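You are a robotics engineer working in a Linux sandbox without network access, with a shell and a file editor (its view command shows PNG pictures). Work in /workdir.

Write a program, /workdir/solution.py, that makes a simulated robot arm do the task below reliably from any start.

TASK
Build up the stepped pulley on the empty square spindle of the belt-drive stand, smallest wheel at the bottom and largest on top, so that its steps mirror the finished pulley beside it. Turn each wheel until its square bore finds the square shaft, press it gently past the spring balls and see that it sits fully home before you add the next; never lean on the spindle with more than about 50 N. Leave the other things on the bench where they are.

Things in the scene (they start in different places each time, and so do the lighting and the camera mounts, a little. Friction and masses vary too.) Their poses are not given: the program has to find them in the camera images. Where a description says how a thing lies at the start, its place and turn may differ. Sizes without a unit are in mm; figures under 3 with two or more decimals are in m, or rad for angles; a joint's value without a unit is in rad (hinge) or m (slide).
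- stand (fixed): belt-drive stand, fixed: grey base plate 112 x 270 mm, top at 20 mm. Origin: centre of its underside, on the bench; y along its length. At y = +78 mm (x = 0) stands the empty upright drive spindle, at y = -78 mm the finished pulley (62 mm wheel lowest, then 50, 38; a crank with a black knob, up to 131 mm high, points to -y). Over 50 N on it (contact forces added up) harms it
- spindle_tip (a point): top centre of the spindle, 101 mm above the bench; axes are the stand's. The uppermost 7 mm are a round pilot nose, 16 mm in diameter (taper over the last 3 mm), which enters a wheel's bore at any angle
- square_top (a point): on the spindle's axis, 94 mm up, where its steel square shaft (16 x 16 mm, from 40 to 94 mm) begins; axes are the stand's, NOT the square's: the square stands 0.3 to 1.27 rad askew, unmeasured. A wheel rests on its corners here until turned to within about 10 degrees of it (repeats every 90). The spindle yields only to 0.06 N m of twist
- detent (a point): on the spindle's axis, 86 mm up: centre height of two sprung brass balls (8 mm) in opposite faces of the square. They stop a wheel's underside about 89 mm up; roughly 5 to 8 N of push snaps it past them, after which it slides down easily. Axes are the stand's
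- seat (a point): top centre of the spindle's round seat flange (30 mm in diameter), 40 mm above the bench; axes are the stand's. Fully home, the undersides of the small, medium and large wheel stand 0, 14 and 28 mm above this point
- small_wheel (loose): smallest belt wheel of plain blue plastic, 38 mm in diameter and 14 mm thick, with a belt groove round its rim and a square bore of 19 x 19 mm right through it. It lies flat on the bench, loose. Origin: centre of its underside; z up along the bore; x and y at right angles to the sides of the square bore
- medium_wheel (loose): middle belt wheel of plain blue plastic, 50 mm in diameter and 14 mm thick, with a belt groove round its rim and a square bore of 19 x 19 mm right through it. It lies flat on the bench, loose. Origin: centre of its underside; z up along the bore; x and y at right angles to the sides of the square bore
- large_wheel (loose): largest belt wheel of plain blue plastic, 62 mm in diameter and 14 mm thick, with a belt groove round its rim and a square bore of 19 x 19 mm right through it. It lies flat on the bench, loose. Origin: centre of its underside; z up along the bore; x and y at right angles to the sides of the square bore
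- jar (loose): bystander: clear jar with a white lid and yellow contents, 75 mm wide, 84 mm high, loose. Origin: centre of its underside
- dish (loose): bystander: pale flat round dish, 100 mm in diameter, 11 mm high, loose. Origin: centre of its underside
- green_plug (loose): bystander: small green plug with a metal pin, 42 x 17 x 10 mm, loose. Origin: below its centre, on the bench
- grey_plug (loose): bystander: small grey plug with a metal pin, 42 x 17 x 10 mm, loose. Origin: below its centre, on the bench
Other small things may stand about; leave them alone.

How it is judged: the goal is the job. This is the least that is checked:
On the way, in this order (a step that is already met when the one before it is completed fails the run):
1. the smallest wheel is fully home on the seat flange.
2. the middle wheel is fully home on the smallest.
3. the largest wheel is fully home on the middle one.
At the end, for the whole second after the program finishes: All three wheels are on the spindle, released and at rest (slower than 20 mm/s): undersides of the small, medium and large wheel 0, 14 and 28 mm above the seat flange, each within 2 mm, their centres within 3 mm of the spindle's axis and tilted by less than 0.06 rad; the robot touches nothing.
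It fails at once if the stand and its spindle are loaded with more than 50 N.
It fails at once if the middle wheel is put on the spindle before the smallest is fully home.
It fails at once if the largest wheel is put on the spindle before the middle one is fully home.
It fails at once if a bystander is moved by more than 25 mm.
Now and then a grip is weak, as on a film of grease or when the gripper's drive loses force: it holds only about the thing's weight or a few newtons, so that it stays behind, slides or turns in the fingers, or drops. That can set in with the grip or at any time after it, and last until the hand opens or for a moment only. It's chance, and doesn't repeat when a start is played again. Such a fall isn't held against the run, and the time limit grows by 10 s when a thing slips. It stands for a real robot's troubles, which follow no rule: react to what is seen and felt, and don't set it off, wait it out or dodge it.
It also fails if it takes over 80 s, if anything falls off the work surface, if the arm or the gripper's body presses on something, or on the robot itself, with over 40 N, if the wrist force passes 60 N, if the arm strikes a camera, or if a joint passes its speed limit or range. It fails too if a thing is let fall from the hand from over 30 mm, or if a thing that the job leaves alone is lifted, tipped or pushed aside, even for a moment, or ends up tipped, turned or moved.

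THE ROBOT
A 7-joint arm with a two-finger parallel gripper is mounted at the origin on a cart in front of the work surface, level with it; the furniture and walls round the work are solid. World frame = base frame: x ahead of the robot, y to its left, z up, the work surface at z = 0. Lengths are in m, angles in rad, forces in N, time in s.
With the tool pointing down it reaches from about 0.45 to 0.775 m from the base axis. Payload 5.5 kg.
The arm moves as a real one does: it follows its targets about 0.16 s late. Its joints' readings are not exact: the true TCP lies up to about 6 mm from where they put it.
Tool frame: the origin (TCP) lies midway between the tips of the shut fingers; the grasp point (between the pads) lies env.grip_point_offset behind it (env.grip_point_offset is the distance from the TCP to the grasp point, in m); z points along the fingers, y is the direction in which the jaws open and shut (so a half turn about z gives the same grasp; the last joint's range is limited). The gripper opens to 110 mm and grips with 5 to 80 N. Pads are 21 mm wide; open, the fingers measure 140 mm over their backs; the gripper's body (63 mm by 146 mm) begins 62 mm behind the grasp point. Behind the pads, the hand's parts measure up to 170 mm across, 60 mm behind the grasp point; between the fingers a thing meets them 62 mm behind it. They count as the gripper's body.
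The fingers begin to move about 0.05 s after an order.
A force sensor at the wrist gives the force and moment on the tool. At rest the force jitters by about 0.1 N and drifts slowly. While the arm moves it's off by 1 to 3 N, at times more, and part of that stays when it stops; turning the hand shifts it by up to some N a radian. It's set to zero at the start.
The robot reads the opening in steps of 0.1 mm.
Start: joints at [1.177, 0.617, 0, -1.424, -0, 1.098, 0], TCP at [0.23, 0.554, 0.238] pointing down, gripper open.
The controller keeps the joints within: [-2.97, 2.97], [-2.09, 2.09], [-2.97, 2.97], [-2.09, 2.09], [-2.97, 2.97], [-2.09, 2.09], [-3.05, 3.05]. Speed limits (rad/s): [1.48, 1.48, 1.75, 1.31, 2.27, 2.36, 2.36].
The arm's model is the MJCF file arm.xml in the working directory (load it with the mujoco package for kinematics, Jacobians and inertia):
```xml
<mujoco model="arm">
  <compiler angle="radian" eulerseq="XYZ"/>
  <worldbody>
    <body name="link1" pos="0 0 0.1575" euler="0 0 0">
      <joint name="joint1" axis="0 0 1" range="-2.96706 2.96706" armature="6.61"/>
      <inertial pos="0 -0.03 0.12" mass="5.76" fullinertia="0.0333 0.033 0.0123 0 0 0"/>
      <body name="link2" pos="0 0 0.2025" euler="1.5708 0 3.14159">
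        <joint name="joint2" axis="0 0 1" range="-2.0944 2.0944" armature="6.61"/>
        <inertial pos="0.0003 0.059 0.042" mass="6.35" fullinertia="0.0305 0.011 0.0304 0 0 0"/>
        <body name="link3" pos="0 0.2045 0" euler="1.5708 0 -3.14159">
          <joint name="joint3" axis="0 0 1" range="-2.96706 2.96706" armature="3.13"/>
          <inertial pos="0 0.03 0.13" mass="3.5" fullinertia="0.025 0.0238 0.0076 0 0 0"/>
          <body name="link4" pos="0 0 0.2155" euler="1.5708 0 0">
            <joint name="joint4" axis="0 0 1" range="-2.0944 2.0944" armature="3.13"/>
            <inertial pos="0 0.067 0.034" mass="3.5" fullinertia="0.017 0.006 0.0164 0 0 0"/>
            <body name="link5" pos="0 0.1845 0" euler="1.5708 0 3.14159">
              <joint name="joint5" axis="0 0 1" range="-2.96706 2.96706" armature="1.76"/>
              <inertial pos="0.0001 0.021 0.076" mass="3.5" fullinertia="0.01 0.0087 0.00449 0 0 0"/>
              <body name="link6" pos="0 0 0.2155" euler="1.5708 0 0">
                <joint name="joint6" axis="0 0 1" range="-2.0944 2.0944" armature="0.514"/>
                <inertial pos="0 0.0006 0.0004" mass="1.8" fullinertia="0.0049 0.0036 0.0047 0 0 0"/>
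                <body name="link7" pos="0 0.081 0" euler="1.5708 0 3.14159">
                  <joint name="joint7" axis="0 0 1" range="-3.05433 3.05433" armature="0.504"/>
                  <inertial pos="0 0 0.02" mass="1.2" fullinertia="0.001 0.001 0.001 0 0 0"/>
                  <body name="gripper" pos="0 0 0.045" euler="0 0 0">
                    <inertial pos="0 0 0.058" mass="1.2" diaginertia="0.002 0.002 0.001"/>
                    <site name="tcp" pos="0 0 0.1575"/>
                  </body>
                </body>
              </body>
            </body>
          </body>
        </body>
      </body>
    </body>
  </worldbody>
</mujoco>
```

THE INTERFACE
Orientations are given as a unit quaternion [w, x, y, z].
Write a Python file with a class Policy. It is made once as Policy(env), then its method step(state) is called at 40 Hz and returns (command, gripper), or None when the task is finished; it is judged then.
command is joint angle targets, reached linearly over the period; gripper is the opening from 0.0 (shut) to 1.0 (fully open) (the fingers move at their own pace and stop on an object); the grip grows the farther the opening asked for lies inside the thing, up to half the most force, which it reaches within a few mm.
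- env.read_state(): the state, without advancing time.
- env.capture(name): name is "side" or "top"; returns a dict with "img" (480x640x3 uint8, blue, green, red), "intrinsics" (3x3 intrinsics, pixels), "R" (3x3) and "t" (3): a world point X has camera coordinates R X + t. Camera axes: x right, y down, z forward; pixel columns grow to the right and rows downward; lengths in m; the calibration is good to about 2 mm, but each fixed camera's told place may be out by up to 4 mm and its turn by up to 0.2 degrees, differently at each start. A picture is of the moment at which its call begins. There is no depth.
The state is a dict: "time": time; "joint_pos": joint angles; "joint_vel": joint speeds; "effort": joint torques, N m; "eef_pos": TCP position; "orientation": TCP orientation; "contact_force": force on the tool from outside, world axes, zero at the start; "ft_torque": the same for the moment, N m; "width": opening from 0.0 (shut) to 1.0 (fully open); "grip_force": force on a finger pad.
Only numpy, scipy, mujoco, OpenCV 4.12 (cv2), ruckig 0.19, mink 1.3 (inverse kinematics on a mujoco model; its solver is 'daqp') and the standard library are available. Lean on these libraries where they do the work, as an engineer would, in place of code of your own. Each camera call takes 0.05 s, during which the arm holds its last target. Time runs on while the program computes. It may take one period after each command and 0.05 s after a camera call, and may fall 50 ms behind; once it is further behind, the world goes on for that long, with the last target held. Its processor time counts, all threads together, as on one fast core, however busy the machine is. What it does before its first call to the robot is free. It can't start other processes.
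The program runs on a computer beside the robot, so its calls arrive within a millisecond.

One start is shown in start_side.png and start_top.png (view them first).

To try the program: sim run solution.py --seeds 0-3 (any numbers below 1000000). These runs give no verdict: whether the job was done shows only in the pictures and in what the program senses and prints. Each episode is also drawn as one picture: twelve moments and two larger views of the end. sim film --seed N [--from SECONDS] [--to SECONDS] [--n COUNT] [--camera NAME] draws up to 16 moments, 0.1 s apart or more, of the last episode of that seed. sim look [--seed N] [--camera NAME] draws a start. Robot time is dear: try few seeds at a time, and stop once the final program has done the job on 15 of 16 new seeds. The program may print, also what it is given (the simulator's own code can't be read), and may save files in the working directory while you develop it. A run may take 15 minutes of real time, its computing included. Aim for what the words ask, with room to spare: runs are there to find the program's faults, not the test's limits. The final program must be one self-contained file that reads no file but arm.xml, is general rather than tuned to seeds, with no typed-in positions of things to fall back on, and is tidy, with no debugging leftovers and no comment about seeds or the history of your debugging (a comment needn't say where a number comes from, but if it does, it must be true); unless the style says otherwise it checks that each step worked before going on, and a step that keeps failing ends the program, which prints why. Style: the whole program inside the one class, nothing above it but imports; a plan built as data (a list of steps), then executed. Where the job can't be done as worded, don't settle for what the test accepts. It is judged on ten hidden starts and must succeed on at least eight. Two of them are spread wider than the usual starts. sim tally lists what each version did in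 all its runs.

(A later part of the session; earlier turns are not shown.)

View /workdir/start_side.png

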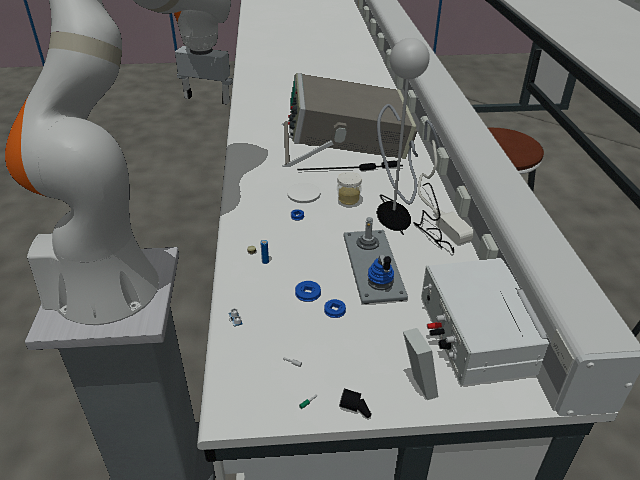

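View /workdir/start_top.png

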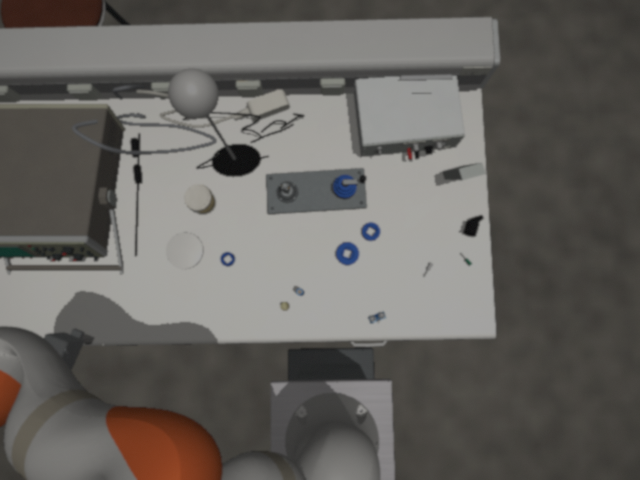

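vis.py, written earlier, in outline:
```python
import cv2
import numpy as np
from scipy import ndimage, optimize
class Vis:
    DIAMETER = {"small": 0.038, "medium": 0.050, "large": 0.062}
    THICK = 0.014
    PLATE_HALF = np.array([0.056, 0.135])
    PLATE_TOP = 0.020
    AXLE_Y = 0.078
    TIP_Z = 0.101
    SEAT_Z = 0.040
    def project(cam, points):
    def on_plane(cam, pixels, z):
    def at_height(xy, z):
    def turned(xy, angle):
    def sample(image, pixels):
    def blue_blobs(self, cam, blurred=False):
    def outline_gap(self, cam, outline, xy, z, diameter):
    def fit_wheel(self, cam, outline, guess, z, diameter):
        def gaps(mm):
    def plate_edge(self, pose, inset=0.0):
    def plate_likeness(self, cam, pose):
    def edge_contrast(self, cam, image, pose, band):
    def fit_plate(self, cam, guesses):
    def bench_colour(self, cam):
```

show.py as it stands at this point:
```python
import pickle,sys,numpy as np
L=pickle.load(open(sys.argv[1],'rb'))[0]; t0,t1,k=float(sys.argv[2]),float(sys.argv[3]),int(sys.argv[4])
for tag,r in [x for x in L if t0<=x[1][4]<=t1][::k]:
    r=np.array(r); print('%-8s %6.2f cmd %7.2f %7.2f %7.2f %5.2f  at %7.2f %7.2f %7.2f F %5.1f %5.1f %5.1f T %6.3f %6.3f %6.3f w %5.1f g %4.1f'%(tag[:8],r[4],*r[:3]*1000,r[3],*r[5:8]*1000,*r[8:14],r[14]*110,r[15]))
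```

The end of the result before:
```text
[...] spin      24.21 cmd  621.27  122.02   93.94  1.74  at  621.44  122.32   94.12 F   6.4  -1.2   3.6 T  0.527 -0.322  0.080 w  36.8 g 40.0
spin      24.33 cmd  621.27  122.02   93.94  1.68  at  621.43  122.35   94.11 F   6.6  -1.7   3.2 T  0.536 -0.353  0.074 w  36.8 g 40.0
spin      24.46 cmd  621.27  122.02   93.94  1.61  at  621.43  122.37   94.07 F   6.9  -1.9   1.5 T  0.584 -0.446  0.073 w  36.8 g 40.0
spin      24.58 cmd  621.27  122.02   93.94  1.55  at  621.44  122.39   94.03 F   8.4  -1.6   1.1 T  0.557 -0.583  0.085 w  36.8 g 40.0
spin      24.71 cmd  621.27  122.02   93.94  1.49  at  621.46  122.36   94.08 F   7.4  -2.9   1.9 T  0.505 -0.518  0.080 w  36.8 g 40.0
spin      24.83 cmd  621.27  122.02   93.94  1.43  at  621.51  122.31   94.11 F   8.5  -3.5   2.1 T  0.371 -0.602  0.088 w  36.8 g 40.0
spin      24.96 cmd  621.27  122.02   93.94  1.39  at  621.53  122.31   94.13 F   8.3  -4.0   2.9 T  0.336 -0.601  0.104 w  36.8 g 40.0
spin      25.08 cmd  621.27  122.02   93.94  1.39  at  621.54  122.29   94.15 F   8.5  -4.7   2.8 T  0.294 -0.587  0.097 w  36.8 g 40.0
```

```bash
cd /workdir; cat > t4.py <<'E'
from vis import *
import pickle
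v=Vis(); np.set_printoptions(precision=2,suppress=True)
log,pics,sp,z0=pickle.load(open('exp.pkl','rb')); ims=[]; i2=[]
for tag,pose,st,side,top in pics:
    z=pose[2]-z0-.002+.0008
    u=v.project(side,[*sp,z+.007]); b=min(v.blue_blobs(side),key=lambda b:np.linalg.norm(b['centre']-u))
    q,g=v.fit_wheel(side,b['outline'],sp,z,.038); print(pose[3],(q-st['eef_pos'][:2])*1000,(q-sp)*1000,g.mean(),g.std())
    a,w=u.astype(int); ims.append(cv2.resize(side['img'][w-45:w+25,a-25:a+25],None,fx=7,fy=7,interpolation=cv2.INTER_NEAREST))
    a,w=v.project(top,[*sp,z]).astype(int); i2.append(cv2.resize(top['img'][w-35:w+35,a-35:a+35],None,fx=5,fy=5,interpolation=cv2.INTER_NEAREST))
cv2.imwrite('pics/o.png',np.vstack([np.hstack(ims),np.hstack(i2)]))
E
python t4.py; python show.py explog.pkl 5.9 6.2 1;  python show.py explog.pkl 20.7 20.95 1; python show.py explog.pkl 24.3 24.8 1
```

View /workdir/pics/o.png

```text
0.0 [-1.01  6.34] [-1.02  6.34] -0.26227122677609777 0.3047390080101353
0.785 [-2.56  5.38] [-2.57  5.38] -1.0386712139922993 1.8212816040557613
1.57 [-1.89  4.78] [-1.89  4.78] -1.0399711826165405 1.7035296194174665
3.14 [-1.33  4.63] [-1.34  4.63] -0.20519346789376022 0.31950242371777765
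1.3899999999999861 [-0.82  6.08] [0.6 0.5] -0.7601192331039143 1.183387901143817
touch      5.91 cmd  423.63  226.34   -1.60  1.57  at  423.64  226.34   -0.89 F   6.6  -6.4   0.1 T -0.217 -0.220  0.070 w  70.0 g  0.0
touch      5.93 cmd  423.63  226.34   -1.70  1.57  at  423.64  226.34   -0.99 F   6.8  -6.2   0.1 T -0.210 -0.216  0.064 w  70.0 g  0.0
touch      5.96 cmd  423.63  226.34   -0.07  1.57  at  423.64  226.34   -1.07 F   5.1  -6.6   9.9 T -0.725  0.098  0.015 w  70.0 g  5.0
touch      5.98 cmd  423.63  226.34   -0.07  1.57  at  423.64  226.35   -1.10 F   4.0  -6.9  16.0 T -1.021  0.297 -0.030 w  70.0 g  8.0
touch      6.01 cmd  423.63  226.34   -0.07  1.57  at  423.64  226.35   -1.09 F   4.0  -6.9  15.8 T -1.046  0.317 -0.025 w  70.0 g  8.0
touch      6.03 cmd  423.63  226.34   -0.07  1.57  at  423.62  226.33   -1.02 F   5.7  -6.7   3.4 T -0.450 -0.002  0.026 w  70.0 g  1.7
touch      6.06 cmd  423.63  226.34   -0.07  1.57  at  423.62  226.34   -0.92 F   6.7  -6.3  -0.2 T -0.205 -0.221  0.072 w  70.0 g  0.0
touch      6.08 cmd  423.63  226.34   -0.07  1.57  at  423.64  226.35   -0.79 F   6.6  -6.2  -0.2 T -0.213 -0.220  0.076 w  70.0 g  0.0
touch      6.11 cmd  423.63  226.34   -0.07  1.57  at  423.64  226.35   -0.65 F   6.6  -6.3   0.1 T -0.212 -0.211  0.078 w  70.0 g  0.0
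touch      6.13 cmd  423.63  226.34   -0.07  1.57  at  423.64  226.35   -0.52 F   6.4  -6.4   0.0 T -0.204 -0.216  0.084 w  70.0 g  0.0
touch      6.16 cmd  423.63  226.34   -0.07  1.57  at  423.65  226.35   -0.42 F   6.5  -6.3   0.1 T -0.212 -0.219  0.077 w  70.0 g  0.0
touch      6.18 cmd  423.63  226.34   -0.07  1.57  at  423.65  226.35   -0.33 F   6.5  -6.4   0.2 T -0.212 -0.219  0.074 w  70.0 g  0.0
down      20.71 cmd  621.27  122.02   93.63  3.14  at  621.51  122.24   94.29 F  -0.7   2.5   0.5 T  0.477 -0.369 -0.028 w  36.8 g 40.0
down      20.73 cmd  621.27  122.02   93.56  3.14  at  621.51  122.24   94.22 F  -1.0   2.5   1.4 T  0.466 -0.349 -0.004 w  36.8 g 40.0
down      20.76 cmd  621.27  122.02   93.48  3.14  at  621.51  122.23   94.15 F  -1.0   2.2   2.1 T  0.452 -0.321 -0.012 w  36.8 g 40.0
down      20.78 cmd  621.27  122.02   93.41  3.14  at  621.52  122.23   94.10 F  -1.4   2.1   2.8 T  0.445 -0.291 -0.001 w  36.8 g 40.0
down      20.81 cmd  621.27  122.02   93.94  3.14  at  621.53  122.23   94.04 F  -1.6   2.1   3.4 T  0.426 -0.268 -0.006 w  36.8 g 40.0
down      20.83 cmd  621.27  122.02   93.94  3.14  at  621.53  122.23   93.98 F  -1.6   2.0   4.3 T  0.415 -0.245 -0.005 w  36.8 g 40.0
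down      20.86 cmd  621.27  122.02   93.94  3.14  at  621.54  122.23   93.93 F  -1.4   1.9   4.2 T  0.426 -0.253 -0.017 w  36.8 g 40.0
down      20.88 cmd  621.27  122.02   93.94  3.14  at  621.54  122.23   93.93 F  -1.5   2.1   3.7 T  0.433 -0.259 -0.011 w  36.8 g 40.0
down      20.91 cmd  621.27  122.02   93.94  3.14  at  621.54  122.23   93.94 F  -1.4   2.2   3.1 T  0.449 -0.275 -0.006 w  36.8 g 40.0
down      20.93 cmd  621.27  122.02   93.94  3.14  at  621.53  122.23   93.97 F  -1.4   2.2   2.5 T  0.437 -0.266 -0.007 w  36.8 g 40.0
spin      24.31 cmd  621.27  122.02   93.94  1.69  at  621.43  122.34   94.11 F   6.8  -1.6   2.9 T  0.558 -0.313  0.076 w  36.8 g 40.0
spin      24.33 cmd  621.27  122.02   93.94  1.68  at  621.43  122.35   94.11 F   6.6  -1.7   3.2 T  0.536 -0.353  0.074 w  36.8 g 40.0
spin      24.36 cmd  621.27  122.02   93.94  1.66  at  621.43  122.35   94.10 F   6.4  -1.4   2.6 T  0.566 -0.367  0.070 w  36.8 g 40.0
spin      24.38 cmd  621.27  122.02   93.94  1.65  at  621.43  122.36   94.09 F   6.7  -1.4   2.0 T  0.589 -0.369  0.079 w  36.8 g 40.0
spin      24.41 cmd  621.27  122.02   93.94  1.64  at  621.42  122.36   94.09 F   6.9  -1.4   2.1 T  0.597 -0.385  0.080 w  36.8 g 40.0
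spin      24.43 cmd  621.27  122.02   93.94  1.63  at  621.42  122.36   94.08 F   7.1  -1.8   2.0 T  0.582 -0.414  0.078 w  36.8 g 40.0
spin      24.46 cmd  621.27  122.02   93.94  1.61  at  621.43  122.37   94.07 F   6.9  -1.9   1.5 T  0.584 -0.446  0.073 w  36.8 g 40.0
spin      24.48 cmd  621.27  122.02   93.94  1.60  at  621.43  122.37   94.07 F   7.8  -1.9  -0.1 T  0.554 -0.593  0.070 w  36.8 g 40.0
spin      24.51 cmd  621.27  122.02   93.94  1.59  at  621.44  122.37   94.05 F   7.9  -1.9   0.3 T  0.639 -0.572  0.073 w  36.8 g 40.0
spin      24.53 cmd  621.27  122.02   93.94  1.58  at  621.44  122.38   94.04 F   8.1  -1.9   0.5 T  0.644 -0.587  0.077 w  36.8 g 40.0
spin      24.56 cmd  621.27  122.02   93.94  1.56  at  621.44  122.38   94.03 F   8.3  -1.3   0.7 T  0.665 -0.596  0.082 w  36.8 g 40.0
spin      24.58 cmd  621.27  122.02   93.94  1.55  at  621.44  122.39   94.03 F   8.4  -1.6   1.1 T  0.557 -0.583  0.085 w  36.8 g 40.0
spin      24.61 cmd  621.27  122.02   93.94  1.54  at  621.44  122.37   94.04 F   8.4  -2.3   1.9 T  0.540 -0.510  0.083 w  36.8 g 40.0
spin      24.63 cmd  621.27  122.02   93.94  1.53  at  621.44  122.36   94.05 F   7.8  -2.1   1.5 T  0.535 -0.520  0.079 w  36.8 g 40.0
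spin      24.66 cmd  621.27  122.02   93.94  1.51  at  621.45  122.36   94.06 F   7.7  -1.9   2.0 T  0.528 -0.513  0.084 w  36.8 g 40.0
spin      24.68 cmd  621.27  122.02   93.94  1.50  at  621.45  122.36   94.07 F   7.4  -2.1   2.1 T  0.515 -0.505  0.089 w  36.8 g 40.0
spin      24.71 cmd  621.27  122.02   93.94  1.49  at  621.46  122.36   94.08 F   7.4  -2.9   1.9 T  0.505 -0.518  0.080 w  36.8 g 40.0
spin      24.73 cmd  621.27  122.02   93.94  1.48  at  621.47  122.35   94.08 F   7.3  -3.3   2.1 T  0.450 -0.544  0.079 w  36.8 g 40.0
spin      24.76 cmd  621.27  122.02   93.94  1.46  at  621.48  122.34   94.09 F   7.7  -3.5   1.7 T  0.414 -0.579  0.086 w  36.8 g 40.0
spin      24.78 cmd  621.27  122.02   93.94  1.45  at  621.49  122.32   94.10 F   7.8  -3.5   2.3 T  0.396 -0.600  0.092 w  36.8 g 40.0
```

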